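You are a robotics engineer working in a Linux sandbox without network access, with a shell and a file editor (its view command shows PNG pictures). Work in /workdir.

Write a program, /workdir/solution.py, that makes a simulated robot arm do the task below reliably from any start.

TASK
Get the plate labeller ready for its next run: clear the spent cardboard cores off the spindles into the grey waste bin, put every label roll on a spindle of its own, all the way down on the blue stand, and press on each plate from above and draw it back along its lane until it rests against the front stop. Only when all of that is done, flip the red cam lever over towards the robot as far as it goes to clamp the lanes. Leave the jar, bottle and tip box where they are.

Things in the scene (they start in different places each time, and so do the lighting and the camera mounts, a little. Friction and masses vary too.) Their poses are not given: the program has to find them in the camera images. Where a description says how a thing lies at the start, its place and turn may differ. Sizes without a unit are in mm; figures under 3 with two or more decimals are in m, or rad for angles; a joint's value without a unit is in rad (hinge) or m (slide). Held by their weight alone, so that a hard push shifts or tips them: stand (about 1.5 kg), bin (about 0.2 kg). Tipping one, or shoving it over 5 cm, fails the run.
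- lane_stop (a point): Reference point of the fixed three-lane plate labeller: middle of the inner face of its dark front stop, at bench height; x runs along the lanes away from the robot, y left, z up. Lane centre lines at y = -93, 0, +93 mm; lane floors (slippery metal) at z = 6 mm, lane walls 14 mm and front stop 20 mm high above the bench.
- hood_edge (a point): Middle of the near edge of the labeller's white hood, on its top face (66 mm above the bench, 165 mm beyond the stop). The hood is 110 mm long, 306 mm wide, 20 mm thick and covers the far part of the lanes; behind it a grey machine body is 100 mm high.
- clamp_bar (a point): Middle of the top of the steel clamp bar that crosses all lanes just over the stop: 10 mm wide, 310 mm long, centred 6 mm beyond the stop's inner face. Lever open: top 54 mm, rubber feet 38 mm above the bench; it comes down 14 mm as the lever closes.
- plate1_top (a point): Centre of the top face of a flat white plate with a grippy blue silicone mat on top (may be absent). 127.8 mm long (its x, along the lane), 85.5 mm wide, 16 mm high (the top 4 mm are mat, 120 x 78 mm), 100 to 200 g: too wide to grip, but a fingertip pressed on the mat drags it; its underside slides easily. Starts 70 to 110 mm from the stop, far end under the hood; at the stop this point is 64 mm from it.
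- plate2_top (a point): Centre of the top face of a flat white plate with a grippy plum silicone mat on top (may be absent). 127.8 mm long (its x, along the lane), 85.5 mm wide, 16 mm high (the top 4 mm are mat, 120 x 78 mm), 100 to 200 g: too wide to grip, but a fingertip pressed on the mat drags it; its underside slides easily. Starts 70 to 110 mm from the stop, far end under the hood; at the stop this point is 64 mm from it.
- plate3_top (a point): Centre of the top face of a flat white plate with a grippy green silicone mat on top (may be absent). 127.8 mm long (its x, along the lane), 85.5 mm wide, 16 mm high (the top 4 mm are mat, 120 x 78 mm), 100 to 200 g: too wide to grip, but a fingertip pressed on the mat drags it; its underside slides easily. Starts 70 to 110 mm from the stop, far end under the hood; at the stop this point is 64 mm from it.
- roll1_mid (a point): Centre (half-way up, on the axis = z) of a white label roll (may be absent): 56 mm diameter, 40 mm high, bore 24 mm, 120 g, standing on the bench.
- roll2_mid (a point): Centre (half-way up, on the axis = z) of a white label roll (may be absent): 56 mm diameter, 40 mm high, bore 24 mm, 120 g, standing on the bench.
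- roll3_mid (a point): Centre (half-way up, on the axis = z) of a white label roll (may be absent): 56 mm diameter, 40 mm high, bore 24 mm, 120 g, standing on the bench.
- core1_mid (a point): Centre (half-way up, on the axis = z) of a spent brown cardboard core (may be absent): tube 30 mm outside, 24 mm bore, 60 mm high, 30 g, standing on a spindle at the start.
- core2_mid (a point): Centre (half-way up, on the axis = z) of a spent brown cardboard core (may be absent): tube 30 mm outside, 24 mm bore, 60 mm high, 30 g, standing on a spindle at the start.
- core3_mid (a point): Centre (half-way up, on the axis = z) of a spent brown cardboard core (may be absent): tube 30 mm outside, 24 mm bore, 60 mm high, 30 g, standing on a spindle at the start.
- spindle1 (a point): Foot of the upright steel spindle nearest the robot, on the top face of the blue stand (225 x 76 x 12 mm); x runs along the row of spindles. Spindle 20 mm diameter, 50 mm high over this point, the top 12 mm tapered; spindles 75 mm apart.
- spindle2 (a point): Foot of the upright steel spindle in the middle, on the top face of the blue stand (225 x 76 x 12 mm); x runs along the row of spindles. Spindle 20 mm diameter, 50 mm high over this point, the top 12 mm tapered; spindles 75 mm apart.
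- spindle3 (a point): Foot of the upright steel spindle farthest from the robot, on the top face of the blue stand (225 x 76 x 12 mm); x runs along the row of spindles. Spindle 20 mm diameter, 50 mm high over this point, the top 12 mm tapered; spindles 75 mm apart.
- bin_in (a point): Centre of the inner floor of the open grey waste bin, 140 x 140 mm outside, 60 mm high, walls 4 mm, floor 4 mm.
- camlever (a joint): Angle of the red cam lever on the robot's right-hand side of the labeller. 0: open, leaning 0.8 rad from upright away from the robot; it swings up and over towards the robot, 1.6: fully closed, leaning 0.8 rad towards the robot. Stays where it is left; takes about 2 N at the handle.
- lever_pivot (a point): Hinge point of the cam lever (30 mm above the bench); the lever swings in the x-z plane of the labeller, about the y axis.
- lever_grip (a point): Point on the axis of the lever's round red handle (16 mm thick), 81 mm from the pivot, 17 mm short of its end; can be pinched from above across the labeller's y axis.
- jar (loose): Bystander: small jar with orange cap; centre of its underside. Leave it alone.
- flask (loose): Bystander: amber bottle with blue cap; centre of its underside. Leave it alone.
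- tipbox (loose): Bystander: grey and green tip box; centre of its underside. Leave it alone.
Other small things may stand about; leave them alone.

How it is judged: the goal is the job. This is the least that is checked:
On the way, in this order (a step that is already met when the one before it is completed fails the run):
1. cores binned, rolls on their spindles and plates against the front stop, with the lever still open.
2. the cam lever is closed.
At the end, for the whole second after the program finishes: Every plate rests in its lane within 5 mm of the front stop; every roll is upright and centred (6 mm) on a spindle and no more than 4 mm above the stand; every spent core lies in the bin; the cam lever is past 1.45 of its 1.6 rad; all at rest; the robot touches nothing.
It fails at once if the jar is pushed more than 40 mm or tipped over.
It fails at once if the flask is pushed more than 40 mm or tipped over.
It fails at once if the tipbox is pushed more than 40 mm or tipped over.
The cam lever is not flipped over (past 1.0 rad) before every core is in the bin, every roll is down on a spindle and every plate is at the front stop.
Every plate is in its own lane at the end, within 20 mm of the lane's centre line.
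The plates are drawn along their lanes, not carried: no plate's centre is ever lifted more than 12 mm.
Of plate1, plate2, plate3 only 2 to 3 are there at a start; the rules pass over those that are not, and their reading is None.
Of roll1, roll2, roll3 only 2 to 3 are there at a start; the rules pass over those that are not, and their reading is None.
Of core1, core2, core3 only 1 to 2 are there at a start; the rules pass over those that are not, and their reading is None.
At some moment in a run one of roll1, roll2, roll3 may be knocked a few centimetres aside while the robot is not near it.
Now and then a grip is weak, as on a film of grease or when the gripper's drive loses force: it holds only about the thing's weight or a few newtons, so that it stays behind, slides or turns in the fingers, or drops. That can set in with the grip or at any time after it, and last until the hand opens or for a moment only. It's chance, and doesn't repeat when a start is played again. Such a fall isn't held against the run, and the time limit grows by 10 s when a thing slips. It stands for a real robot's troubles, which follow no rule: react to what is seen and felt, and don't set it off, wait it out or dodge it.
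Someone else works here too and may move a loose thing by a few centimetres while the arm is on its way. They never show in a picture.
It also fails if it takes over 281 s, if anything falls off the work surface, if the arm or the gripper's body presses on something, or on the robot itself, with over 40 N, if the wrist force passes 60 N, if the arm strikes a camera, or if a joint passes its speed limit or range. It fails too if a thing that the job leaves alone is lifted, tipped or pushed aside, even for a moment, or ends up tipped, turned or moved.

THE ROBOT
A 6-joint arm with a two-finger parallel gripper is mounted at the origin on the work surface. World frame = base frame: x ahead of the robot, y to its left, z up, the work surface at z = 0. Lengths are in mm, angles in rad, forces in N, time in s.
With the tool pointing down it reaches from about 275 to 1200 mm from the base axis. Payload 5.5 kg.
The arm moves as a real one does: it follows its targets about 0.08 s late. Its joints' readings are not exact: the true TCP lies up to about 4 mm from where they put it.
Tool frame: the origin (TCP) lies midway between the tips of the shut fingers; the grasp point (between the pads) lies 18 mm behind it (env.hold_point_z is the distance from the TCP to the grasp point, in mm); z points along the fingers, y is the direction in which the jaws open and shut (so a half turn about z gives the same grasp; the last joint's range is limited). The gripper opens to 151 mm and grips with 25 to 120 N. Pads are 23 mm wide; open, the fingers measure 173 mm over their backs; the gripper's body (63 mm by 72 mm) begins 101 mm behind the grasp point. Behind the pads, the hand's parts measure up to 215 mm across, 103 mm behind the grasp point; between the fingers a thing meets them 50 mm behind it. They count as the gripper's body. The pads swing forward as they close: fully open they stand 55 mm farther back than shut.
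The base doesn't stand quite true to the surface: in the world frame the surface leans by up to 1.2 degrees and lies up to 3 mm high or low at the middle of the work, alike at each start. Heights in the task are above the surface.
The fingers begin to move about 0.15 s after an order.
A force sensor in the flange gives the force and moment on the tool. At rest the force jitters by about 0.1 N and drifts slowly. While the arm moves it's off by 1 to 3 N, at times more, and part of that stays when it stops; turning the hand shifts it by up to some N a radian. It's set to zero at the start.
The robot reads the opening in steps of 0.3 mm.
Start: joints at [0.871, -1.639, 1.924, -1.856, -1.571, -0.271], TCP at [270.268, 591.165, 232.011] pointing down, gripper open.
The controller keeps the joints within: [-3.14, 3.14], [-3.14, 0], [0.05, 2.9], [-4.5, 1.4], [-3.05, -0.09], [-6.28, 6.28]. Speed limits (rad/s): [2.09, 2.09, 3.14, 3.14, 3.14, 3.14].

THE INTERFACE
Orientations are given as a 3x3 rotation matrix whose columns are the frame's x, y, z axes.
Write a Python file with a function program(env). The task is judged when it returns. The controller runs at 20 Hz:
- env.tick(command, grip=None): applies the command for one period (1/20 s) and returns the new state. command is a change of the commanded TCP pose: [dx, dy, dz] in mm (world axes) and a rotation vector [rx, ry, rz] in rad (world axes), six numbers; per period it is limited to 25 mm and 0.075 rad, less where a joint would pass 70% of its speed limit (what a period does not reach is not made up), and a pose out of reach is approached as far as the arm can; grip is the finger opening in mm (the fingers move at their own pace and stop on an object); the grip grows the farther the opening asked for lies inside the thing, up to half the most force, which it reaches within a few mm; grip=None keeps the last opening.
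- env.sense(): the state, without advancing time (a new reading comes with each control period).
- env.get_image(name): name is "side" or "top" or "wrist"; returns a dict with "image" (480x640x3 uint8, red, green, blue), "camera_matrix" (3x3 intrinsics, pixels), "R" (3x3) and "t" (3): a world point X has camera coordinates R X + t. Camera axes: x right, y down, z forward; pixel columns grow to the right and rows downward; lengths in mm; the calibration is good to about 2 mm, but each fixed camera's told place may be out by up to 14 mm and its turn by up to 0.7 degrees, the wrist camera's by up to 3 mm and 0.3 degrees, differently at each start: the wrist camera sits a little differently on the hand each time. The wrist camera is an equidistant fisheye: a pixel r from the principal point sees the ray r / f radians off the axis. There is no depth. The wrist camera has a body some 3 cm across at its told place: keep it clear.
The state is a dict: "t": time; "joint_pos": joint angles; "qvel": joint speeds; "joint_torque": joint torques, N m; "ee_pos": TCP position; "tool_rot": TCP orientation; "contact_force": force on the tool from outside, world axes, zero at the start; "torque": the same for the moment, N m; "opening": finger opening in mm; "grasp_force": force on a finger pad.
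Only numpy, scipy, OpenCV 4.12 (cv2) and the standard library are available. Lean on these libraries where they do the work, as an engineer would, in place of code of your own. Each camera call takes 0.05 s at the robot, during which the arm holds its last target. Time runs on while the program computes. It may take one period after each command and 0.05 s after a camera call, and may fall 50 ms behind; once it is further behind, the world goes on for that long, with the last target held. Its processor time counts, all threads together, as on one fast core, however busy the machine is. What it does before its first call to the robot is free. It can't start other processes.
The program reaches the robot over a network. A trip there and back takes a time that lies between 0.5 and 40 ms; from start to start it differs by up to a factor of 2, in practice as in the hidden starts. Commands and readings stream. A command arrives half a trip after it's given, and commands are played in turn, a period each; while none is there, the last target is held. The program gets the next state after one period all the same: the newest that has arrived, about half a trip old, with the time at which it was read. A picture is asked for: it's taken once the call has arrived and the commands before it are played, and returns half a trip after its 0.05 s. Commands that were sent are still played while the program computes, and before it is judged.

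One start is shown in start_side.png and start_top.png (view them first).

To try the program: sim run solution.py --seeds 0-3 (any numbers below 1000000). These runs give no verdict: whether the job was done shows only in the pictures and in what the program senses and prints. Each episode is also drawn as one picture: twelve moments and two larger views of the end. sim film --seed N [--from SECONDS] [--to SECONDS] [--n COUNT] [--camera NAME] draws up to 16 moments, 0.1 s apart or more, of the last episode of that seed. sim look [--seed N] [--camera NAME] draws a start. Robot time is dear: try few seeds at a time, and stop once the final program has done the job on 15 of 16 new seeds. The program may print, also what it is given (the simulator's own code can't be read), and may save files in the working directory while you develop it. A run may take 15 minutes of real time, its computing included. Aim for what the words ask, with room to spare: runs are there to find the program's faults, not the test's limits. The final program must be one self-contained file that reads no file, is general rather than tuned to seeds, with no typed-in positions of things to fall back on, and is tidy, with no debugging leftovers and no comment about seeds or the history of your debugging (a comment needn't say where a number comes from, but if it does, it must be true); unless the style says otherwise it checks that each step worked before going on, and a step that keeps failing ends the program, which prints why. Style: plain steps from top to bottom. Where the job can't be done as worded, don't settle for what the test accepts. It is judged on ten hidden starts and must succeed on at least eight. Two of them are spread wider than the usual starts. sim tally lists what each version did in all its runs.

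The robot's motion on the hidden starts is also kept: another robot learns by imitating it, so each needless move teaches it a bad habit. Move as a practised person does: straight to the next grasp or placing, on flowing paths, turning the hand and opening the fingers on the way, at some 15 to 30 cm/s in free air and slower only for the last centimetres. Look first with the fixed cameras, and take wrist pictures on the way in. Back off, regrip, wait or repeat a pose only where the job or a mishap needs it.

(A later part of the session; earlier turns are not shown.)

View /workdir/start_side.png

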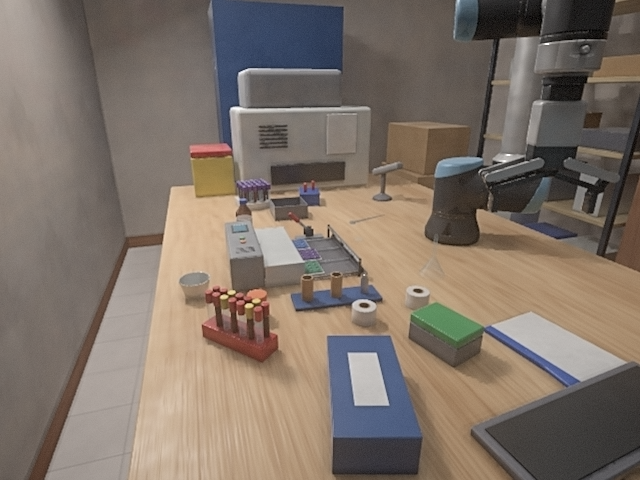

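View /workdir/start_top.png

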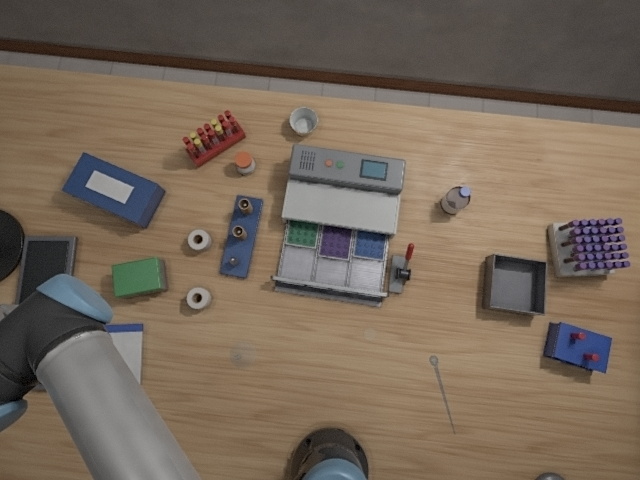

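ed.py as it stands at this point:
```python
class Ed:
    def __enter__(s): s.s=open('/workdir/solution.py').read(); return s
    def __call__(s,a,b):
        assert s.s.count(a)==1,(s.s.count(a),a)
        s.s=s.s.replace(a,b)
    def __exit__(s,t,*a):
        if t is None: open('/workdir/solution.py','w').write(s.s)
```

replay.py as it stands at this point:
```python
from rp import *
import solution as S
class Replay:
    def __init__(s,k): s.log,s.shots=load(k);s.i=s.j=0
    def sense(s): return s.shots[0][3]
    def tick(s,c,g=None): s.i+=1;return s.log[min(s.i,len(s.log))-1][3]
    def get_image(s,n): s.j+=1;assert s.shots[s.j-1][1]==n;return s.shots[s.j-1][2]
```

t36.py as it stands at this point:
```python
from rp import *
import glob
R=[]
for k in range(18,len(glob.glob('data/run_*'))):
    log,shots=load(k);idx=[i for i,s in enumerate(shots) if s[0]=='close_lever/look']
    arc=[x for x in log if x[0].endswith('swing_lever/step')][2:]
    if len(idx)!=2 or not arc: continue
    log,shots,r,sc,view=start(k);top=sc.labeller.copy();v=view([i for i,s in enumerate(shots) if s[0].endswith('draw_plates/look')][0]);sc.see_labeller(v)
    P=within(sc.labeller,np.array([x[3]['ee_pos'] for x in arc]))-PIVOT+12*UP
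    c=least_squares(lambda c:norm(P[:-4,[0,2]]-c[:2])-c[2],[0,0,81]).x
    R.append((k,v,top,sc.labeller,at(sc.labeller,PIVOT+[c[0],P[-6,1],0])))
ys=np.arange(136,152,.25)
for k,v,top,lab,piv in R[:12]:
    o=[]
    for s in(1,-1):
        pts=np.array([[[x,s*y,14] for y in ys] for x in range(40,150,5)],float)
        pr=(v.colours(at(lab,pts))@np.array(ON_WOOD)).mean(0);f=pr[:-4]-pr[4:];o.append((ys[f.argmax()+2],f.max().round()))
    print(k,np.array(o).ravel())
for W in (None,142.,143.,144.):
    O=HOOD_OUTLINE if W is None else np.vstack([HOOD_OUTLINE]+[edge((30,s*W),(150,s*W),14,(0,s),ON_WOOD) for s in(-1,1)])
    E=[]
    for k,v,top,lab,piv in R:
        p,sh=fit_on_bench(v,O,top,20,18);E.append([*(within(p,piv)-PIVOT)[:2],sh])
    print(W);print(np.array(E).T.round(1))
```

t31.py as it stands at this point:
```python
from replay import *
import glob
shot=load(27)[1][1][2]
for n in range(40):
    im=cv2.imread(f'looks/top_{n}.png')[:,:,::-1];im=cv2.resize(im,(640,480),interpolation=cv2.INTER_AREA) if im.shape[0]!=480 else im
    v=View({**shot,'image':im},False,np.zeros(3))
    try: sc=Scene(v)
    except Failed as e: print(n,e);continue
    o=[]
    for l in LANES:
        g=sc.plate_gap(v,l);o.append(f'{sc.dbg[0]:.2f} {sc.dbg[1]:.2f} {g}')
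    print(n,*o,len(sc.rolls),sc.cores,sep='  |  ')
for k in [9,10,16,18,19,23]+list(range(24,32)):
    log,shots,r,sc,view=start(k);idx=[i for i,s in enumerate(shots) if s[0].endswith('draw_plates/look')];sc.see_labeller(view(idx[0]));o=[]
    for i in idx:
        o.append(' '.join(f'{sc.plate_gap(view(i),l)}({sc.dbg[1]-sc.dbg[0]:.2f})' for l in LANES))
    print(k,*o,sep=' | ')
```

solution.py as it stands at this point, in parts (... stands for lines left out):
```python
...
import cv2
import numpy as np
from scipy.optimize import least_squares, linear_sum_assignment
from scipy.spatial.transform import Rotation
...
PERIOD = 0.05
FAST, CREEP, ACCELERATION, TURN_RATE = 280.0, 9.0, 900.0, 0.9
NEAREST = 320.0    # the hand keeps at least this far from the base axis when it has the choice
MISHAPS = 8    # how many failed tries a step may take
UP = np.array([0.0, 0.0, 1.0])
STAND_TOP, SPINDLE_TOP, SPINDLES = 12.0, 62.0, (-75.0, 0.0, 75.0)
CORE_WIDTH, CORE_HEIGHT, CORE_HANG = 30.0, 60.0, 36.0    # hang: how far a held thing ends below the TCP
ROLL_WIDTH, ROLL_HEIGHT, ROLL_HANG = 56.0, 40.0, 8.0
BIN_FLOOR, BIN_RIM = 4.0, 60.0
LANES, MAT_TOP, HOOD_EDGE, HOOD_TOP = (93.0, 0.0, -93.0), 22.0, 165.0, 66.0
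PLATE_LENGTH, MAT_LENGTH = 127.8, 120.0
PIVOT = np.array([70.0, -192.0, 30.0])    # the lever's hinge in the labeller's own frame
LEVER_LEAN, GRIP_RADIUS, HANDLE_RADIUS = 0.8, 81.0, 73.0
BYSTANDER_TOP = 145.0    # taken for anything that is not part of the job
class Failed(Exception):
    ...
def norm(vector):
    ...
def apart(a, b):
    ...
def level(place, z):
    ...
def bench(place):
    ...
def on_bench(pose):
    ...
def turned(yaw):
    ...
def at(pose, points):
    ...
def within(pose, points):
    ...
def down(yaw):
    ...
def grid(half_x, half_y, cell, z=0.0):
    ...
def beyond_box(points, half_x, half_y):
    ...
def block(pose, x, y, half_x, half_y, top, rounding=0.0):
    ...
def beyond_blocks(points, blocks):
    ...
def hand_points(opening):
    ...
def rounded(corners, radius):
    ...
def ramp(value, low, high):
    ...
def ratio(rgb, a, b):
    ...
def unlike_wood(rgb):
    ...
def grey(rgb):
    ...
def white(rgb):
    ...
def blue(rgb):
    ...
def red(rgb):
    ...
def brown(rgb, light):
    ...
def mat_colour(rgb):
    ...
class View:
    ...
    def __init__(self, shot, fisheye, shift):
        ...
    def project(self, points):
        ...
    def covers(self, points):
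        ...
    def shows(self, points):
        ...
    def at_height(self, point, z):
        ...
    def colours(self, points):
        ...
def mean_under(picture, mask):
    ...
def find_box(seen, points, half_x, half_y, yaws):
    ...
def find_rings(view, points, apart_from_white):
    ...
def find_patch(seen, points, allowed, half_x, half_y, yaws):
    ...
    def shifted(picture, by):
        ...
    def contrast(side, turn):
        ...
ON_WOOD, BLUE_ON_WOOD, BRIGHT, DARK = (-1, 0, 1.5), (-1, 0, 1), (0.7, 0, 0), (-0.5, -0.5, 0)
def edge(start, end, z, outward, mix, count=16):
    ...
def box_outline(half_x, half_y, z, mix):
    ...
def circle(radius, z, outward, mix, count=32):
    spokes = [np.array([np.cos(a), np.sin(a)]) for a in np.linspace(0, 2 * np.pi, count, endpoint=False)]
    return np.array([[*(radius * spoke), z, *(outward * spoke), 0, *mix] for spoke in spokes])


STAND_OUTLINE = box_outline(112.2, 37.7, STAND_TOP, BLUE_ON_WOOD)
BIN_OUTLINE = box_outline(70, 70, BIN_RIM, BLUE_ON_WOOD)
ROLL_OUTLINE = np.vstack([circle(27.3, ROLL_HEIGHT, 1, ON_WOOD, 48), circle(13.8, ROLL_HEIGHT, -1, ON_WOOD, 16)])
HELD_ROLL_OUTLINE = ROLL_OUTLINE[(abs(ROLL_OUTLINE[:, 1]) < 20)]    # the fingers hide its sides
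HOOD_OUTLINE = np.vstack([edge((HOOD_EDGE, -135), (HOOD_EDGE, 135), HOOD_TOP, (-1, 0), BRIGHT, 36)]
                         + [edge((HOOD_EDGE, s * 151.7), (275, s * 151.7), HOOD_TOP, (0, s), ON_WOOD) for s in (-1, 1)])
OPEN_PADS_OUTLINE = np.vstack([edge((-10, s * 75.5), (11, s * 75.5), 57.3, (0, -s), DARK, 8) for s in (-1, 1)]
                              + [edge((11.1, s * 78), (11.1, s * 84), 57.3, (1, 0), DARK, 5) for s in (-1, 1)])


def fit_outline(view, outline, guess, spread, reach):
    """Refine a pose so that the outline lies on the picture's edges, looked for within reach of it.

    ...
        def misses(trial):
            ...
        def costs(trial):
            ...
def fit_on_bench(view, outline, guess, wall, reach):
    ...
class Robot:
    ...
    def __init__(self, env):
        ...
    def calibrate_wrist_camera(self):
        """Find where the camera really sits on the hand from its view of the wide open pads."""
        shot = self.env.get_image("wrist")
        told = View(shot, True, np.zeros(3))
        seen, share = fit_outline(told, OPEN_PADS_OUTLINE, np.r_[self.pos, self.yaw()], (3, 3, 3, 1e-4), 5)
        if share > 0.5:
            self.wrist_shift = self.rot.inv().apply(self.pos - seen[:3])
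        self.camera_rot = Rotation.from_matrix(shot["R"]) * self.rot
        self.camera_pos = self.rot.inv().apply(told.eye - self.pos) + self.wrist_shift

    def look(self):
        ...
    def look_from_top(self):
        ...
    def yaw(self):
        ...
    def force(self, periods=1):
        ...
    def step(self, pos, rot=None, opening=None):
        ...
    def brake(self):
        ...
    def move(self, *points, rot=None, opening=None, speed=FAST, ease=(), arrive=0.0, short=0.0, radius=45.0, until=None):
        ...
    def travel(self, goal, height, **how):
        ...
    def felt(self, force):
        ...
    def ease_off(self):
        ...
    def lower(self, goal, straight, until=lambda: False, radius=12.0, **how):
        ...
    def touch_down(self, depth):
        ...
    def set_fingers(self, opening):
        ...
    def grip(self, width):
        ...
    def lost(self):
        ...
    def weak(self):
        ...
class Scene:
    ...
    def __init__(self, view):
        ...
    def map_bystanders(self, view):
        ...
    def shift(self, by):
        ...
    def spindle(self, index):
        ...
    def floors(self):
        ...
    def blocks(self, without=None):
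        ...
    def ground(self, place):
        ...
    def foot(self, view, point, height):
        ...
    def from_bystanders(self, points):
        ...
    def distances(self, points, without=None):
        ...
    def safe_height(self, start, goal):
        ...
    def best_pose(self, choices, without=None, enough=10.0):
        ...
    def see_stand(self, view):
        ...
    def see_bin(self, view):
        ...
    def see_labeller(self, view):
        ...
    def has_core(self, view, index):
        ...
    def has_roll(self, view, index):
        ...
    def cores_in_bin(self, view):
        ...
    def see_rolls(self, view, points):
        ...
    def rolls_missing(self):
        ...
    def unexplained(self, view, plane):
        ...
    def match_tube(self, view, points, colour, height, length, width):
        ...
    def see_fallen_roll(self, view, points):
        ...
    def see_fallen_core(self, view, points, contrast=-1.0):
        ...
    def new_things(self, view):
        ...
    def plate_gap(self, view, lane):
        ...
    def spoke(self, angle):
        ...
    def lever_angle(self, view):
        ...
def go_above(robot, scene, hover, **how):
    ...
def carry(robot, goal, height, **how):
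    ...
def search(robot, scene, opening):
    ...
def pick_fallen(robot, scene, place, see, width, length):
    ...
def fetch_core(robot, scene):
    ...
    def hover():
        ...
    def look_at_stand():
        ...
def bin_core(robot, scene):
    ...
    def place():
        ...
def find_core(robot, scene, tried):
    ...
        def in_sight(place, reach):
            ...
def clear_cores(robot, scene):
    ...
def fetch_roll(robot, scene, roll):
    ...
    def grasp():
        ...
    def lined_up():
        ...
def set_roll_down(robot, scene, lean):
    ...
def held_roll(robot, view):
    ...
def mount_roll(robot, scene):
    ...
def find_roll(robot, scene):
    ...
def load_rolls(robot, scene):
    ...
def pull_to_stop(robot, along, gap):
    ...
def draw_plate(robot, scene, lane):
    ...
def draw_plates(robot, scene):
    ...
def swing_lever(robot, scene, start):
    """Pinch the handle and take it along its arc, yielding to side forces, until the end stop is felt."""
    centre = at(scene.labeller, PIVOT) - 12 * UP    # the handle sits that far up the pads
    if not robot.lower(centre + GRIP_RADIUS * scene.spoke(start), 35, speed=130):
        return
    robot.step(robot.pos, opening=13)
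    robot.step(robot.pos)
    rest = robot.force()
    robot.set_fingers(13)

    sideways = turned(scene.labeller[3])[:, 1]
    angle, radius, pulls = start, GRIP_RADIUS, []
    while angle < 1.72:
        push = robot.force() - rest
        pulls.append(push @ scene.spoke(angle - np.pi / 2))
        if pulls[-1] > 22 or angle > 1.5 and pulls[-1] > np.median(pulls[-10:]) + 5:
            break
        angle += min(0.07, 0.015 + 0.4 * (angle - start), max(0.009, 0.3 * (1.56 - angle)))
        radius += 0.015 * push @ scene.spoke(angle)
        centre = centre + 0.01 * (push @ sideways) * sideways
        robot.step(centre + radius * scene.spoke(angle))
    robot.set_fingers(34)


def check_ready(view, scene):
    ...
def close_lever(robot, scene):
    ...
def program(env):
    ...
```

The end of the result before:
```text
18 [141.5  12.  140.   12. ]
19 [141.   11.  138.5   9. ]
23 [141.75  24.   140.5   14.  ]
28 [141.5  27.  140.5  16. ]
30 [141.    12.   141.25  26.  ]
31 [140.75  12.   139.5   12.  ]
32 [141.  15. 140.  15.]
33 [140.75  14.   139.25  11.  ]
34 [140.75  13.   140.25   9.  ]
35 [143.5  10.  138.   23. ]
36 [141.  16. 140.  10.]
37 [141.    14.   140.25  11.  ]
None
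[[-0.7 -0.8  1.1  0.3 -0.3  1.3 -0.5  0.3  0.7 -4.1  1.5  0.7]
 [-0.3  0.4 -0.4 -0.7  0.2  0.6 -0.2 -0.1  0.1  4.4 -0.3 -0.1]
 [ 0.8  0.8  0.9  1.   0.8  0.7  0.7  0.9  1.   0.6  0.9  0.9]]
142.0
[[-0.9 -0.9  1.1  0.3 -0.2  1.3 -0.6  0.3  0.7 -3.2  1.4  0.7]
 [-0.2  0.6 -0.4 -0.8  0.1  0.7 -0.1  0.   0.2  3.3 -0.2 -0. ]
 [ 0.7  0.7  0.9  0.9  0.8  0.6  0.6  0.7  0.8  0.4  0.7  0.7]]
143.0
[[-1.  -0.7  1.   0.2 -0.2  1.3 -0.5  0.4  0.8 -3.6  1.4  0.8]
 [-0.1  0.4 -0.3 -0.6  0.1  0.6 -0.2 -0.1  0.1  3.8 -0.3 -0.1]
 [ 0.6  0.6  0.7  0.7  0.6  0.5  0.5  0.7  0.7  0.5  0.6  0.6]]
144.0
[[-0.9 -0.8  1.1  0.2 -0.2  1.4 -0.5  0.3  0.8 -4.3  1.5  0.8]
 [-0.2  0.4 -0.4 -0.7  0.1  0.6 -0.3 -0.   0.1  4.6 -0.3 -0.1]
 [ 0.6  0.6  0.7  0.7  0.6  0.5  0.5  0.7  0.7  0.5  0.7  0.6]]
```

```bash
cd /workdir && cat >> t36.py <<'E'
print('----')
def outline(W,mix): return np.vstack([edge((HOOD_EDGE,-135),(HOOD_EDGE,135),HOOD_TOP,(-1,0),mix,36)]+[edge((HOOD_EDGE,s*151.7),(275,s*151.7),HOOD_TOP,(0,s),ON_WOOD) for s in(-1,1)]+([edge((30,s*W),(150,s*W),14,(0,s),ON_WOOD) for s in(-1,1)] if W else []))
for W,mix in((140.7,BRIGHT),(0,(1.5,0,-.8)),(140.7,(1.5,0,-.8))):
    E=[]
    for k,v,top,lab,piv in R:
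        p,sh=fit_on_bench(v,outline(W,mix),top,20,18);E.append([*(within(p,piv)-PIVOT)[:2],sh])
    print(W,mix);print(np.array(E).T.round(2))
print('later looks')
for k,v,top,lab,piv in R:
    log,shots,r,sc,view=start(k);o=[];p=top
    for i,s in enumerate(shots):
        if s[0].endswith('draw_plates/look'):
            p,sh=fit_on_bench(view(i),HOOD_OUTLINE,p,20,18 if not o else 8);o.append(f'{(within(p,piv)-PIVOT)[:2].round(1)}{sh:.2f}')
    print(k,*o)
k,v,top,lab,piv=R[9]
cv2.imwrite('m1.png',np.hstack([crop(v,at(lab,HOOD_OUTLINE[:,:3]),at(lab,[165,y,66]),70,4) for y in(90,-20,-110)]))
E
python3 t36.py | sed -n '/----/,$p'
```

View /workdir/m1.png

```text
----
140.7 (0.7, 0, 0)
[[-0.5  -0.49  1.53  0.51 -0.41  1.5  -0.48  0.43  0.84  2.33  1.58  0.96]
 [-0.86 -0.03 -0.83 -1.06  0.34  0.27 -0.52 -0.25  0.01  1.26 -0.49 -0.32]
 [ 0.93  0.79  0.95  0.96  0.85  0.74  0.81  0.94  0.91  0.74  0.89  0.91]]
0 (1.5, 0, -0.8)
[[-0.71 -0.67  1.12  0.29 -0.29  1.41 -0.5   0.37  0.82 -3.92  1.58  0.78]
 [-0.28  0.37 -0.43 -0.73  0.21  0.52 -0.2  -0.07  0.1   4.33 -0.36 -0.1 ]
 [ 0.79  0.85  0.93  0.97  0.78  0.73  0.71  0.92  0.97  0.59  0.95  0.92]]
140.7 (1.5, 0, -0.8)
[[-0.54 -0.46  1.52  0.54 -0.43  1.5  -0.46  0.46  0.87  2.37  1.65  1.06]
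 [-0.81  0.03 -0.84 -1.07  0.35  0.25 -0.52 -0.25  0.01  1.23 -0.52 -0.36]
 [ 0.93  0.73  0.94  0.96  0.82  0.73  0.8   0.94  0.93  0.76  0.89  0.92]]
later looks
18 [-0.7 -0.3]0.79 [-1.4 -0.1]0.97 [-1.6 -0.2]1.00
19 [-0.8  0.4]0.82 [-1.   0.4]0.88 [ 1.7 -3.9]0.50 [-7.8  1.8]0.97
23 [ 1.1 -0.4]0.94 [-0.4 -0.7]0.93 [-0.2 -0.7]0.70 [ 3.2 -2.8]0.52
28 [ 0.3 -0.7]0.97 [-1.2 -0.3]0.88 [-1.7  0.4]0.85 [ 0.9 -2.6]0.53
30 [-0.3  0.2]0.82 [ 0.8 -1.6]0.62 [-5.6  4. ]0.59
31 [1.3 0.6]0.73 [ 0.6 -0.2]1.00 [ 1.9 -1. ]0.61 [-3.5  0. ]0.98
32 [-0.5 -0.2]0.71 [-1.5  0.3]1.00 [-1.9  1.9]0.97
33 [ 0.3 -0.1]0.94 [-1.1 -0.4]1.00 [-1.7  1.8]0.97
34 [0.7 0.1]0.95 [-0.3 -0. ]0.79 [-0.2  0.6]0.61 [-2.5 -0.2]0.61
35 [-4.1  4.4]0.61 [2.9 0.3]0.93 [2.2 3.2]1.00
36 [ 1.5 -0.3]0.94 [ 1. -0.]0.93 [ 2.8 -3.1]0.58 [-6.9  1.5]0.94
37 [ 0.7 -0.1]0.92 [ 0.  -0.1]0.97 [ 2.8 -3.7]0.56 [-6.   1.5]0.97
```

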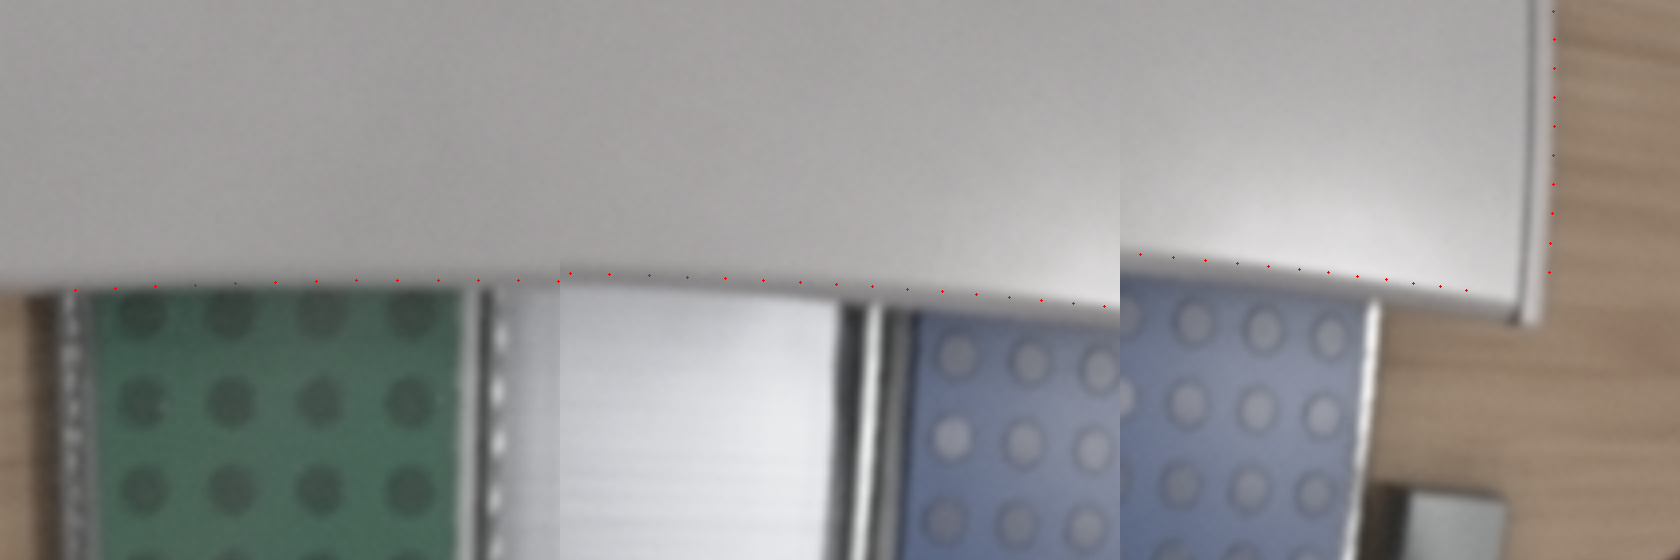

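```bash
cd /workdir && cat > e.py <<'E'
from ed import Ed
s=open('solution.py').read()
def between(a,b):
    i=s.index(a);return s[i:s.index(b,i)]
with Ed() as rep:
    rep(between('HOOD_OUTLINE = ','OPEN_PADS_OUTLINE'),'''LABELLER_OUTLINE = np.vstack([edge((HOOD_EDGE, -135), (HOOD_EDGE, 135), HOOD_TOP, (-1, 0), BRIGHT, 36),
                              *(edge((HOOD_EDGE, s * 151.7), (275, s * 151.7), HOOD_TOP, (0, s), ON_WOOD) for s in (-1, 1)),
                              *(edge((30, s * 140.7), (150, s * 140.7), 14, (0, s), ON_WOOD) for s in (-1, 1))])
''')
    rep('radius += 0.015 *','radius += 0.025 *')
    rep('centre + 0.01 * (push','centre + 0.03 * (push')
E
python3 e.py; sed -i 's/HOOD_OUTLINE/LABELLER_OUTLINE/g' solution.py; cat > t37.py <<'E'
from replay import *
shot=load(27)[1][1][2];fo=S.fit_on_bench;L=[]
def f2(v,o,*a):
    r=fo(v,o,*a);L.append((id(o),r[1]));return r
S.fit_on_bench=f2;out=[]
for n in range(40):
    L.clear();im=cv2.imread(f'looks/top_{n}.png')[:,:,::-1]
    sc=Scene(View({**shot,'image':im},False,np.zeros(3)))
    out.append([max(s for i,s in L if i==id(o)) for o in(S.LABELLER_OUTLINE,S.STAND_OUTLINE,S.BIN_OUTLINE)]+[len(sc.gaps),len(sc.rolls),len(sc.cores)])
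out=np.array(out);print(np.sort(out,0)[:6])
img=np.full((1100,1800,3),255,'u1')
for j,k in enumerate((-1,-5)):
    log,shots=load(k);t=np.array([s['t'] for *_,s in log]);p=np.array([s['ee_pos'] for *_,s in log]);v=np.r_[0,norm(np.diff(p,axis=0))/np.diff(t).clip(.01)];y0=550*j
    X=t*35
    for s in shots: cv2.line(img,(int(s[3]['t']*35),y0),(int(s[3]['t']*35),y0+540),(200,200,255))
    for val,base,sc_,col in((v,250,.75,(0,0,0)),(p[:,2],540,1.1,(255,0,0)),(np.array([s['opening'] for *_,s in log]),540,1.1,(0,160,0))):
        cv2.polylines(img,[np.c_[X,y0+base-val*sc_].astype('i4')],False,col,1,cv2.LINE_AA)
cv2.imwrite('m1.png',img)
E
python3 t37.py
```

View /workdir/m1.png

```text
[[0.49 0.75 0.5  2.   2.   1.  ]
 [0.49 0.75 0.72 2.   2.   1.  ]
 [0.55 0.75 0.73 2.   2.   1.  ]
 [0.55 0.75 0.75 2.   2.   1.  ]
 [0.59 0.75 0.75 2.   2.   1.  ]
 [0.59 0.77 0.75 2.   2.   1.  ]]
```

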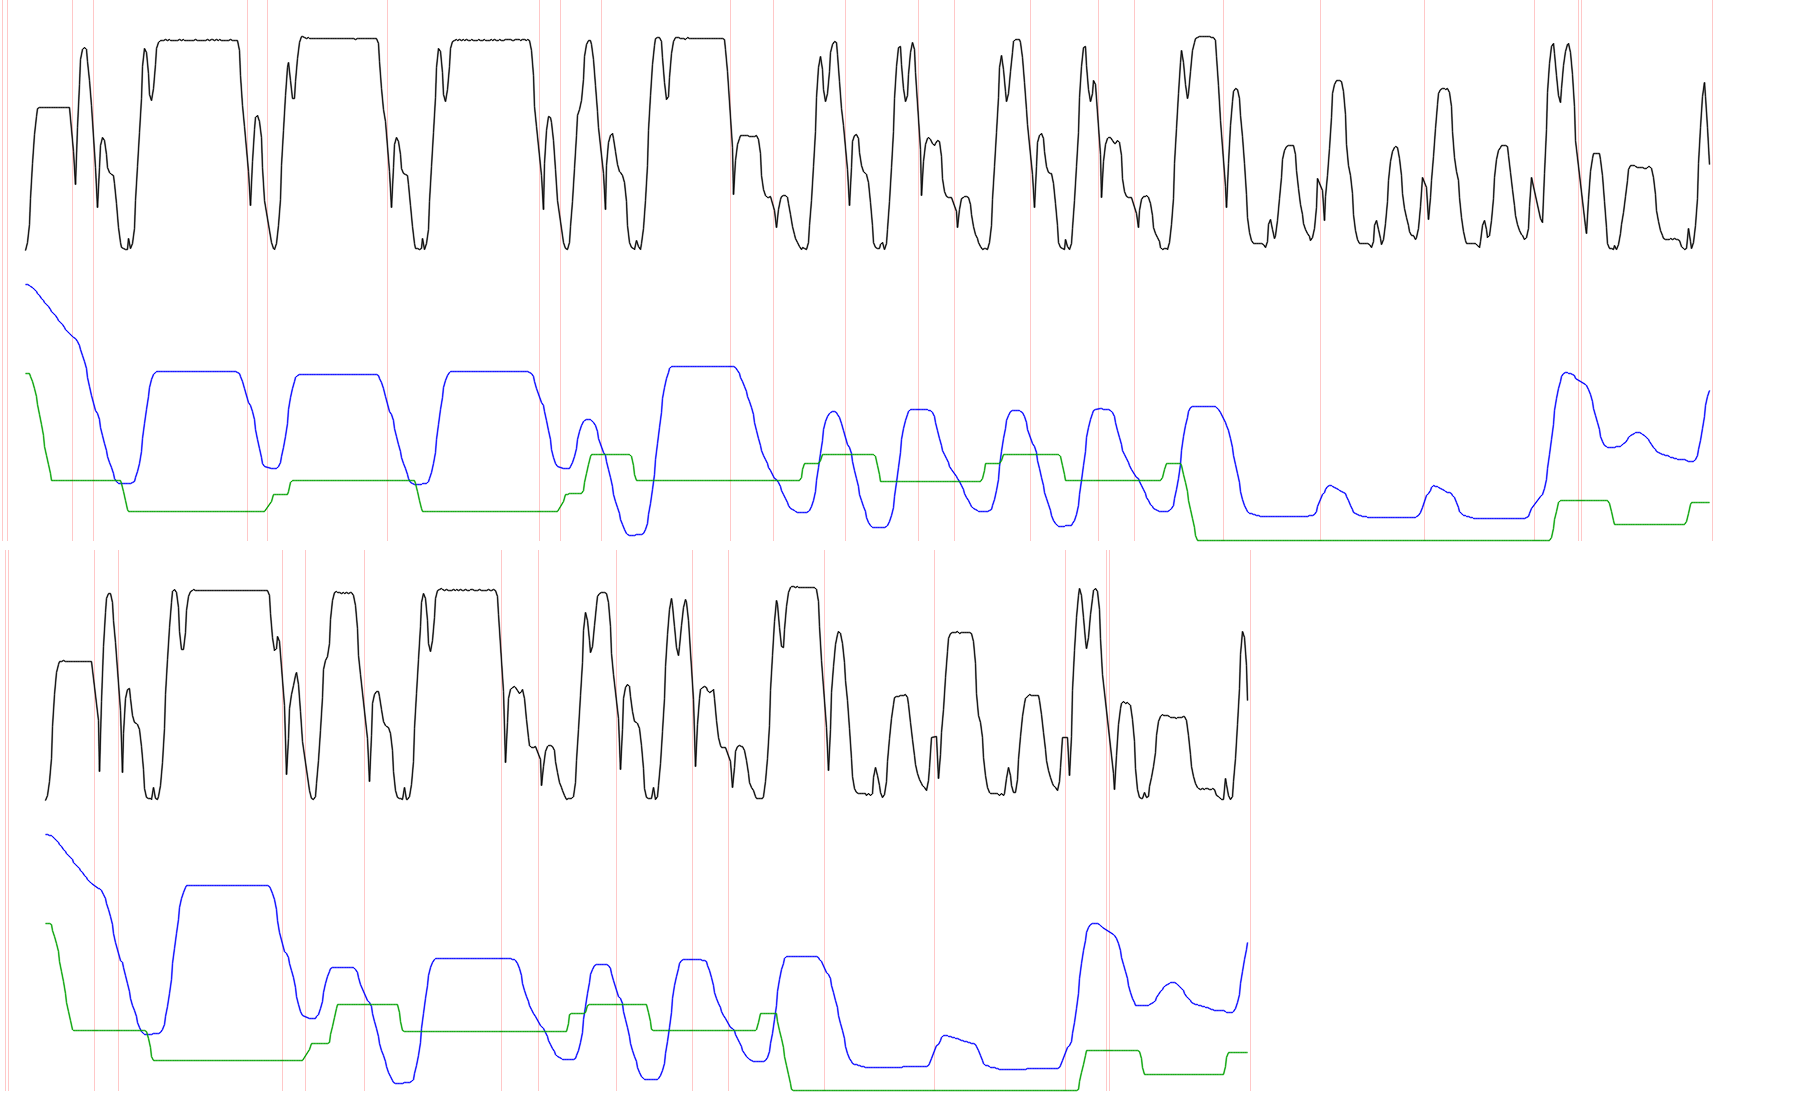

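```bash
cd /workdir && awk 'length>120{print FNR": "$0}' solution.py; sed -n '/^class Scene/,$p' solution.py | sed -n '1,420p'
```

```text
225:     score = mean_under(seen, face) - np.maximum(mean_under(seen, bore), 0.6 * apart_from_white * mean_under(seen, around))
236:         return cv2.warpAffine(picture, np.c_[np.eye(2), -by[1::-1] / cell], picture.shape[::-1], borderMode=cv2.BORDER_REPLICATE)
276:                               *(edge((HOOD_EDGE, s * 151.7), (275, s * 151.7), HOOD_TOP, (0, s), ON_WOOD) for s in (-1, 1)),
386:     def move(self, *points, rot=None, opening=None, speed=FAST, ease=(), arrive=0.0, short=0.0, radius=45.0, until=None):
571:         cells = np.rint((points - self.area[0, 0])[..., :2] / 4).astype(int).clip(0, np.array(self.bystanders.shape) - 1)
671:         free = view.shows(plane) & (beyond_box(within(self.bin, plane), 66, 66) > 0) & (self.from_bystanders(plane) > 14)
679:         allowed = self.unexplained(view, plane) & (beyond_box(plane - plane.mean(axis=(0, 1)), *np.ptp(plane, axis=(0, 1))[:2] / 2) < -38)
805:             choices += [(foot + (depth + higher) * UP + rot.apply([slide, 0, 0]), rot, span + 18) for slide in (0, -7, 7, -14, 14)]
935:     yaws = [robot.yaw()] if lean == 0 else scene.labeller[3] + np.sign(robot.yaw() + 1e-9) * np.array([np.pi, -np.pi]) / 2
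966:         if robot.lower(threaded, 30, until=robot.lost, rot=down(scene.stand[3]), speed=150, ease=[(25, 70)], arrive=60, radius=30):
968:             seat = level(threaded, scene.spindle(index)[2] + 3 - (hang[2] - 22 if slid is None else min(hang[2], slid[2])))
981:         scene.loaded += [index for index in range(len(SPINDLES)) if index not in scene.loaded and scene.has_roll(view, index)]
class Scene:
    """What is known of the bench: found in the top picture, then kept up to date from the wrist."""

    def __init__(self, view):
        self.area = grid(400, 680, 4.0) + [580, 0, 0]
        coarse = self.area[::2, ::2]
        rgb = view.colours(coarse + 40 * UP)

        score, middle, yaw = find_box(unlike_wood(rgb), coarse, 200, 150, np.arange(-0.6, 0.61, 0.1))
        guess = np.r_[at(np.r_[middle, yaw], [-176, 0, 0]), yaw]
        self.labeller, share = fit_on_bench(view, LABELLER_OUTLINE, guess, 20, 24)
        if score < 0.45 or share < 0.35:
            raise Failed("the labeller is not in the top picture")
        self.gaps = {lane: gap for lane in LANES if (gap := self.plate_gap(view, lane)) is not None}

        score, middle, yaw = find_box(blue(rgb), coarse, 112, 38, np.arange(-1.5, 1.6, 0.1))
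        self.stand, share = fit_on_bench(view, STAND_OUTLINE, np.r_[middle, yaw], 5, 18)
        if score < 0.35 or share < 0.45:
            raise Failed("the stand is not in the top picture")
        self.cores = [index for index in range(len(SPINDLES)) if self.has_core(view, index)]
        self.binned = 0

        elsewhere = beyond_box(within(self.labeller, coarse) - [170, 0, 0], 215, 165) > 0
        score, middle, yaw = find_box(grey(rgb) * elsewhere, coarse, 74, 74, np.arange(-0.75, 0.8, 0.15))
        self.bin = np.r_[middle, yaw]
        if score < 0.5:
            raise Failed("the bin is not in the top picture")
        self.see_bin(view)

        self.rolls, self.loaded, self.roll_count = [], [], 0
        self.see_rolls(view, self.area)
        self.map_bystanders(view)
        self.first_view, self.first_rolls = view, [roll.copy() for roll in self.rolls]

    def map_bystanders(self, view):
        """Map the distance to whatever is neither bare bench nor part of the job."""
        rgb = view.colours(self.area + 25 * UP)
        mask = (unlike_wood(rgb) > 0.9) | (red(rgb) > 0.4)
        mask[mask] = beyond_blocks(self.area[mask], self.blocks()).min(axis=1) > 17
        mask = cv2.morphologyEx(mask.astype(np.uint8), cv2.MORPH_OPEN, np.ones((3, 3)))
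        self.bystanders = 4 * cv2.distanceTransform(1 - mask, cv2.DIST_L2, 5)

    def shift(self, by):
        """Move everything placed by the top camera, once its error is known."""
        self.area = self.area + by
        self.first_view.eye += by
        for place in (self.labeller, self.bin, *self.rolls, *self.first_rolls):
            place[:3] = bench(place[:3] + by)

    # ---- where things are

    def spindle(self, index):
        return bench(at(self.stand, [SPINDLES[index], 0, 0])) + STAND_TOP * UP

    def floors(self):
        """The level tops that a dropped thing can come to rest on."""
        return [block(self.labeller, 70, 0, 95, 144, 6), block(self.labeller, 220, 0, 55, 153, HOOD_TOP),
                block(self.labeller, 320, 0, 45, 153, 100), block(self.stand, 0, 0, 112, 38, STAND_TOP),
                block(self.bin, 0, 0, 70, 70, BIN_FLOOR),
                *(block(self.labeller, gap + 64, lane, 64, 43, MAT_TOP) for lane, gap in self.gaps.items())]

    def blocks(self, without=None):
        """The shapes of everything that belongs to the job, but for one roll."""
        x, y, _ = PIVOT
        return [*self.floors(),
                block(self.labeller, -6, 0, 6, 144, 20), block(self.labeller, 6, 0, 5, 157, 54),
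                *(block(self.labeller, 82, wall, 82, 2, 14) for wall in (-139.5, -46.5, 46.5, 139.5)),
                block(self.labeller, x, y + 12, 48, 18, 12), block(self.labeller, x, y, 16, 18, 45),
                block(self.labeller, x + 40, y, 25, 0, 125, 9),
                *(block(self.bin, 68 * i, 68 * j, 70 - 68 * abs(i), 70 - 68 * abs(j), BIN_RIM)
                  for i, j in ((1, 0), (-1, 0), (0, 1), (0, -1))),
                *(block(self.stand, along, 0, 0, 0, SPINDLE_TOP, 10) for along in SPINDLES),
                *(block(self.stand, SPINDLES[i], 0, 0, 0, STAND_TOP + CORE_HEIGHT, 15) for i in self.cores),
                *(block(self.stand, SPINDLES[i], 0, 0, 0, STAND_TOP + ROLL_HEIGHT, 28) for i in self.loaded),
                *(block(np.r_[roll, 0], 0, 0, 0, 0, ROLL_HEIGHT, 28) for roll in self.rolls if roll is not without)]

    def ground(self, place):
        """The point under a place on the bench, or on what stands on the bench there."""
        floors = np.array(self.floors())
        return bench(place) + floors[beyond_blocks(place, floors) < 0, -1].max(initial=0) * UP

    def foot(self, view, point, height):
        """Where a thing rests that is seen at a point, height above its foot."""
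        foot = bench(point)
        for _ in range(3):
            foot = self.ground(view.at_height(point, foot[2] + height))
        return foot

    def from_bystanders(self, points):
        cells = np.rint((points - self.area[0, 0])[..., :2] / 4).astype(int).clip(0, np.array(self.bystanders.shape) - 1)
        return self.bystanders[cells[..., 0], cells[..., 1]] - 4

    def distances(self, points, without=None):
        """How far each point is from each thing, seen from above, and how high those things are."""
        blocks = np.array(self.blocks(without))
        distances = np.concatenate([beyond_blocks(points, blocks), self.from_bystanders(points)[..., None]], axis=-1)
        return distances, np.r_[blocks[:, -1], BYSTANDER_TOP]

    def safe_height(self, start, goal):
        """Height that clears whatever stands along a straight way."""
        distances, tops = self.distances(np.linspace(start, goal, 60))
        return tops[distances.min(axis=0) < 45].max(initial=BIN_RIM) + 25

    def best_pose(self, choices, without=None, enough=10.0):
        """The first choice of (TCP, rotation, opening) that leaves the hand enough room, or else the roomiest."""
        hands = np.array([tcp + rot.apply(hand_points(opening)) for tcp, rot, opening in choices])
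        distances, tops = self.distances(hands, without)
        low = hands[..., 2:] - bench(choices[0][0])[2] < tops + 2
        room = np.where(low, distances, enough).min(axis=(1, 2)).clip(None, enough)
        if room.max() < -4:
            raise Failed(f"there is no room for the hand at {choices[0][0].round()}")
        return choices[room.argmax()]

    # ---- what the pictures show

    def see_stand(self, view):
        """Correct the stand's pose if the view shows it well; returns whether it does."""
        pose, share = fit_on_bench(view, STAND_OUTLINE, self.stand, 5, 5)
        if share < 0.85:
            rough, _ = fit_on_bench(view, STAND_OUTLINE, self.stand, 5, 40)
            moved = fit_on_bench(view, STAND_OUTLINE, rough, 5, 5)
            pose, share = moved if moved[1] > share + 0.05 else (pose, share)
        if share > 0.7:    # more than the long sides alone can give
            self.stand = pose
        return share > 0.7

    def see_bin(self, view):
        """Correct the bin's pose if the view shows it well."""
        points = grid(170, 170, 5.0, 40) + self.bin[:3]
        _, middle, yaw = find_box(grey(view.colours(points)), points, 72, 72, self.bin[3] + np.array([-0.2, 0, 0.2]))
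        fits = [fit_on_bench(view, BIN_OUTLINE, guess, wall, 14)    # a wall may mirror the wood and not show
                for guess in (self.bin, np.r_[middle, yaw]) for wall in (0, BIN_RIM)]
        pose, share = max(fits, key=lambda fit: fit[1])
        if share > 0.35:
            self.bin = pose

    def see_labeller(self, view):
        self.labeller, share = fit_on_bench(view, LABELLER_OUTLINE, self.labeller, 20, 18)
        if share < 0.35:
            raise Failed("the labeller is not where it was seen")

    def has_core(self, view, index):
        """Whether something brown and wider than the spindle hides the blue stand around its foot."""
        sleeve = np.array([circle(13, z, 1, DARK)[:, :3] for z in (4, 12, 20, 28)])
        around = ratio(view.colours(self.spindle(index) + sleeve), 2, 0).mean()
        stand = np.percentile(ratio(view.colours(at(self.stand, grid(105, 30, 5.0, STAND_TOP))), 2, 0), 60)
        return around + 0.4 < 0.6 * (stand + 0.4)

    def has_roll(self, view, index):
        """Whether a roll's face shows around a spindle, at the height of one that is all the way down."""
        foot = self.spindle(index)
        face = np.array([circle(radius, ROLL_HEIGHT, 1, ON_WOOD)[:, :3] for radius in (18, 21, 24)])
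        pose, share = fit_outline(view, ROLL_OUTLINE, np.r_[foot, 0], (5, 5, 0.01, 1e-4), 6)
        return share > 0.3 and apart(pose, foot) < 9 and white(view.colours(at(pose, face))).mean() > 0.7

    def cores_in_bin(self, view):
        points = at(self.bin, grid(60, 60, 2.0, 30))
        brown = ((unlike_wood(view.colours(points)) < 0.3) & view.shows(points)).astype(np.uint8)
        stats = cv2.connectedComponentsWithStats(cv2.morphologyEx(brown, cv2.MORPH_OPEN, np.ones((5, 5))))[2]
        return sum(1 + (area > 2600) for area in 4 * stats[1:, cv2.CC_STAT_AREA] if area > 400)

    def see_rolls(self, view, points):
        """Update the rolls that stand upright within a grid of points. Returns those seen."""
        feet = []
        on_labeller = beyond_box(within(self.labeller, points) - [130, 0, 0], 160, 160) < 0
        for ring in find_rings(view, points + ROLL_HEIGHT * UP, ~on_labeller):
            guess = np.r_[self.foot(view, ring, ROLL_HEIGHT), 0]
            pose, share = fit_outline(view, ROLL_OUTLINE, guess, (5, 5, 0.2, 1e-4), 5)
            if share > 0.45 and min(apart(pose, self.spindle(index)) for index in range(len(SPINDLES))) > 20:
                feet.append(pose[:3])
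        far, known = 220, len(self.rolls)
        costs = np.full((len(feet), known + self.rolls_missing()), 90.0)    # a missing roll may turn up anywhere
        for i, foot in enumerate(feet):
            costs[i, :known] = [min(apart(roll, foot), far) for roll in self.rolls]
        matches = {i: j for i, j in zip(*linear_sum_assignment(costs)) if j < known and costs[i, j] < far}
        seen = []
        for i, foot in enumerate(feet):
            if i not in matches:
                self.rolls.append(foot)
            seen.append(self.rolls[matches.get(i, -1)])
            seen[-1][:] = foot
        self.roll_count = max(self.roll_count, len(self.rolls) + len(self.loaded))
        return seen

    def rolls_missing(self):
        return max(self.roll_count - len(self.rolls) - len(self.loaded), 0)

    def unexplained(self, view, plane):
        """Which points of a level grid show neither the bin, a bystander, a spindle nor a known roll."""
        free = view.shows(plane) & (beyond_box(within(self.bin, plane), 66, 66) > 0) & (self.from_bystanders(plane) > 14)
        for known in self.rolls + [self.spindle(index) for index in range(len(SPINDLES))]:
            free &= apart(plane, view.at_height(known + 35 * UP, plane[0, 0, 2])) > 30
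        return free

    def match_tube(self, view, points, colour, height, length, width):
        """Score, foot and yaw of the best unexplained patch of a colour at a height."""
        plane = points + height * UP
        allowed = self.unexplained(view, plane) & (beyond_box(plane - plane.mean(axis=(0, 1)), *np.ptp(plane, axis=(0, 1))[:2] / 2) < -38)
        yaws = [0, np.pi / 4] if length == width else np.arange(0, np.pi, np.pi / 16)
        score, middle, yaw = find_patch(colour(view.colours(plane)), plane, allowed, length / 2, width / 2, yaws)
        return score, self.foot(view, middle, height), yaw

    def see_fallen_roll(self, view, points):
        """Foot and axis yaw of a roll on its side, or None."""
        score, foot, yaw = self.match_tube(view, points, white, 36, ROLL_HEIGHT, ROLL_WIDTH - 2)
        return (foot, yaw) if score > 0.45 else None

    def see_fallen_core(self, view, points, contrast=-1.0):
        """Foot and axis yaw of the best match for a loose core, or None if it has less than this contrast.

        A lying core is brighter than the shade around it; one on its end shows its dark bore and has no yaw.
        """
        lit = CORE_WIDTH - 4
        lying = self.match_tube(view, points, lambda rgb: brown(rgb, 1.0), 18, CORE_HEIGHT - 4, lit)
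        on_end = self.match_tube(view, points, lambda rgb: brown(rgb, -0.4), CORE_HEIGHT - 5, lit, lit)
        score, foot, yaw = (*on_end[:2], None) if on_end[0] > max(lying[0], 0.6) else lying
        return (foot, yaw) if score > contrast else None

    def new_things(self, view):
        """Places that are darker or browner than in the first top picture, other than by a roll that moved."""
        plane = self.area + 15 * UP
        change = np.log((view.colours(plane) + 8) / (self.first_view.colours(plane) + 8))
        change -= np.median(change, axis=(0, 1))
        changed = ((change[..., 1] < -0.12) | (change[..., 0] - change[..., 2] > 0.1)) & self.unexplained(view, plane)
        for roll in self.rolls + self.first_rolls:
            changed &= apart(plane, roll) > 45
        mask = cv2.morphologyEx(changed.astype(np.uint8), cv2.MORPH_CLOSE, np.ones((5, 5)))
        count, labels = cv2.connectedComponents(cv2.morphologyEx(mask, cv2.MORPH_OPEN, np.ones((4, 4))))
        return [self.foot(view, plane[labels == label].mean(axis=0), 15) for label in range(1, count)]

    def plate_gap(self, view, lane):
        """Distance of a lane's plate from the front stop, or None if the lane is empty."""
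        strip = grid(66, 30, 0.5, MAT_TOP)[:, ::4] + [86, lane, 0]
        strip = strip[view.shows(at(self.labeller, strip)).all(axis=1)]
        if len(strip) < 100:
            return None
        strength = np.percentile(mat_colour(view.colours(at(self.labeller, strip))), 60, axis=1)
        bare, mat = np.percentile(strength, [10, 85])
        if mat - bare < 0.05:
            return None
        gaps = np.arange(-5, 130, 0.5)
        covered = abs(strip[:, 0, 0] - (gaps[:, None] + PLATE_LENGTH / 2)) < MAT_LENGTH / 2
        return gaps[(covered @ (strength - (bare + mat) / 2)).argmax()]

    def spoke(self, angle):
        """Direction of the lever, from its pivot, at an angle from open."""
        return turned(self.labeller[3]) @ [np.sin(LEVER_LEAN - angle), 0, np.cos(LEVER_LEAN - angle)]

    def lever_angle(self, view):
        """The angle at which the red handle would show where it does."""
        points = at(self.labeller, grid(90, 30, 1.5, 60) + PIVOT)
        count, labels, stats, _ = cv2.connectedComponentsWithStats((red(view.colours(points)) > 0.7).astype(np.uint8))
        if count < 2 or stats[1:, cv2.CC_STAT_AREA].max() < 50:
            raise Failed("the lever's handle is not to be seen")
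        seen = view.project(points[labels == 1 + stats[1:, cv2.CC_STAT_AREA].argmax()].mean(axis=0))
        angles = np.arange(0, 1.7, 0.01)
        handles = at(self.labeller, PIVOT) + HANDLE_RADIUS * np.array([self.spoke(angle) for angle in angles])
        return angles[norm(view.project(handles) - seen).argmin()]


# ---------------------------------------------------------------- moves that the steps share

def go_above(robot, scene, hover, **how):
    """Cross over to a point above a thing, clear of all on the way, and arrive still moving."""
    height = max(scene.safe_height(robot.pos, hover), hover[2] + 30)
    robot.travel(hover, height, arrive=100, **how)


def carry(robot, goal, height, **how):
    """Lift the gripped thing and carry it to the goal. Returns False if it was lost or had to be put back.

    When the grip goes weak the hand stops, so as not to fling the thing, and goes on only if it is still there.
    """
    origin = robot.pos
    if robot.travel(goal, height, until=robot.weak, **how):
        return True
    just_lifted = apart(robot.state["ee_pos"], origin) < 3
    robot.brake()
    if robot.lost():
        return False
    if just_lifted and robot.weak():    # it may have slid, so it is let go a little above where it stood
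        robot.lower(level(origin, min(origin[2] + 32, robot.pos[2])), 40, until=robot.lost, speed=120)
        return False
    if robot.travel(goal, robot.pos[2] if apart(robot.pos, goal) < 50 else height, until=robot.lost, **how):
        return True
    robot.brake()
    return False


def search(robot, scene, opening):
    """After a mishap, let go and look: first from the wrist, then from the top with the arm out of the way.

    Yields each view with the grid of points to search in it.
    """
    print(f"Mishap at {robot.state['t']:.1f} s")
    robot.set_fingers(max(opening, robot.state["opening"] + 16))
    robot.move(level(robot.pos, max(robot.pos[2], scene.ground(robot.pos)[2] + 95)), rot=down(robot.yaw()))
    yield robot.look(), grid(200, 250, 3.0) + bench(robot.pos)
    robot.travel(robot.home, robot.home[2], rot=down(scene.stand[3]))
    yield robot.look_from_top(), scene.area


def pick_fallen(robot, scene, place, see, width, length):
    """Look straight down on a fallen core or roll, a tube of this width and length, and grip it.

    Returns the span that it is held by, or None.
    """
    rot = down(scene.stand[3])
    hover = place - level(rot.apply(robot.camera_pos), -130)
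    hover[:2] *= max(1, NEAREST / norm(hover[:2]))
    robot.travel(hover, scene.safe_height(robot.pos, hover), rot=rot)
    seen = see(robot.look(), grid(66, 66, 1.5) + place)
    if seen is None:
        return None
    foot, axis = seen
    if axis is None:
        grasps, depth = [(yaw, width) for yaw in np.arange(0, np.pi, np.pi / 6)], length - 24
    else:
        grasps, depth = [(axis, width), (axis + np.pi / 2, length)], width / 2 - 9
    choices = []
    for higher in (0, 5):
        for yaw, span in grasps:
            rot = down(robot.yaw() + (yaw - robot.yaw() + np.pi / 2) % np.pi - np.pi / 2)
            choices += [(foot + (depth + higher) * UP + rot.apply([slide, 0, 0]), rot, span + 18) for slide in (0, -7, 7, -14, 14)]
    tcp, rot, opening = scene.best_pose(choices, enough=4)
    robot.move(level(tcp, robot.pos[2]), tcp + 70 * UP, rot=rot, opening=opening, arrive=60)
    return opening - 18 if robot.lower(tcp, 60, speed=80, ease=[(35, 25)]) and robot.grip(opening - 18) else None


# ---------------------------------------------------------------- step 1: the cores

def fetch_core(robot, scene):
    """Come down round the next core on its spindle and grip it."""
    index = scene.cores[0]
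    opening = CORE_WIDTH + 24

    def hover():
        return scene.spindle(index) + (CORE_HEIGHT + 42) * UP

    def look_at_stand():
        told = scene.stand
        if scene.see_stand(robot.look()):    # this also shows how far the top camera is out
            error = level(scene.stand - told, 0)
            robot.top_shift = robot.top_shift + error
            scene.shift(error)

    if not robot.top_shift.any():
        robot.move(hover() + 45 * UP, rot=down(scene.stand[3]), opening=opening, short=100, arrive=150)
        look_at_stand()
    for _ in range(3):
        if apart(robot.pos, hover()) > 8:
            go_above(robot, scene, hover(), rot=down(scene.stand[3]), opening=opening)
        look_at_stand()
        if apart(robot.pos, hover()) <= 8:
            break
    if not robot.top_shift.any():
        raise Failed("the stand is not where it was seen")
    scene.cores.remove(index)
    grasp = scene.spindle(index) + CORE_HANG * UP
    return robot.lower(grasp, 30, rot=down(scene.stand[3]), speed=150, ease=[(30, 100)]) and robot.grip(CORE_WIDTH)


def bin_core(robot, scene):
    """Carry the gripped core over and let it go inside the bin, beside any that is there already."""
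    def place():
        return scene.bin[:3] + turned(robot.yaw()) @ [24 * (-1) ** scene.binned, 0, BIN_RIM + 10]

    height = max(scene.safe_height(robot.pos, scene.bin[:3]), STAND_TOP + 105) + CORE_HANG
    if not carry(robot, place() + 60 * UP, height, arrive=100):
        return False
    scene.see_bin(robot.look())
    if not robot.lower(place(), 30, until=robot.lost, speed=180):
        return False
    opening = robot.state["opening"] + 16
    robot.step(robot.pos, opening=opening)
    scene.see_rolls(robot.look_from_top(), scene.area)    # from here the arm hides none of the stand's side
    robot.set_fingers(opening)
    return True


def find_core(robot, scene, tried):
    """Where a lost core lies, or None if it turns out to be on a spindle or in the bin."""
    lost_at = robot.pos
    for view, points in search(robot, scene, CORE_WIDTH + 24):
        def in_sight(place, reach):
            return not view.fisheye or apart(view.tcp, place) < reach

        for index in set(range(len(SPINDLES))) - set(scene.cores):
            if in_sight(scene.spindle(index), 40) and scene.has_core(view, index):
                scene.cores.insert(0, index)
                return None
        scene.see_rolls(view, points)
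        if in_sight(scene.bin, 130) and scene.cores_in_bin(view) > scene.binned:
            scene.binned += 1
            return None
        if view.fisheye:
            if seen := scene.see_fallen_core(view, points, contrast=0.85):
                return seen[0]
        elif places := scene.new_things(view):
            return min(places, key=lambda place: (sum(apart(place, old) < 25 for old in tried), apart(place, lost_at)))
    raise Failed("a core was dropped and is nowhere to be seen")


def clear_cores(robot, scene):
    fallen, tried = None, []
    for _ in range(len(scene.cores) + MISHAPS):
        if fallen is not None:
            tried.append(fallen)
            held = pick_fallen(robot, scene, fallen, scene.see_fallen_core, CORE_WIDTH, CORE_HEIGHT)
        elif scene.cores:
            held = fetch_core(robot, scene)
        else:
            return
        if held and bin_core(robot, scene):
            scene.binned, fallen = scene.binned + 1, None
        else:
            fallen = find_core(robot, scene, tried)
    raise Failed("the cores keep slipping away")
```

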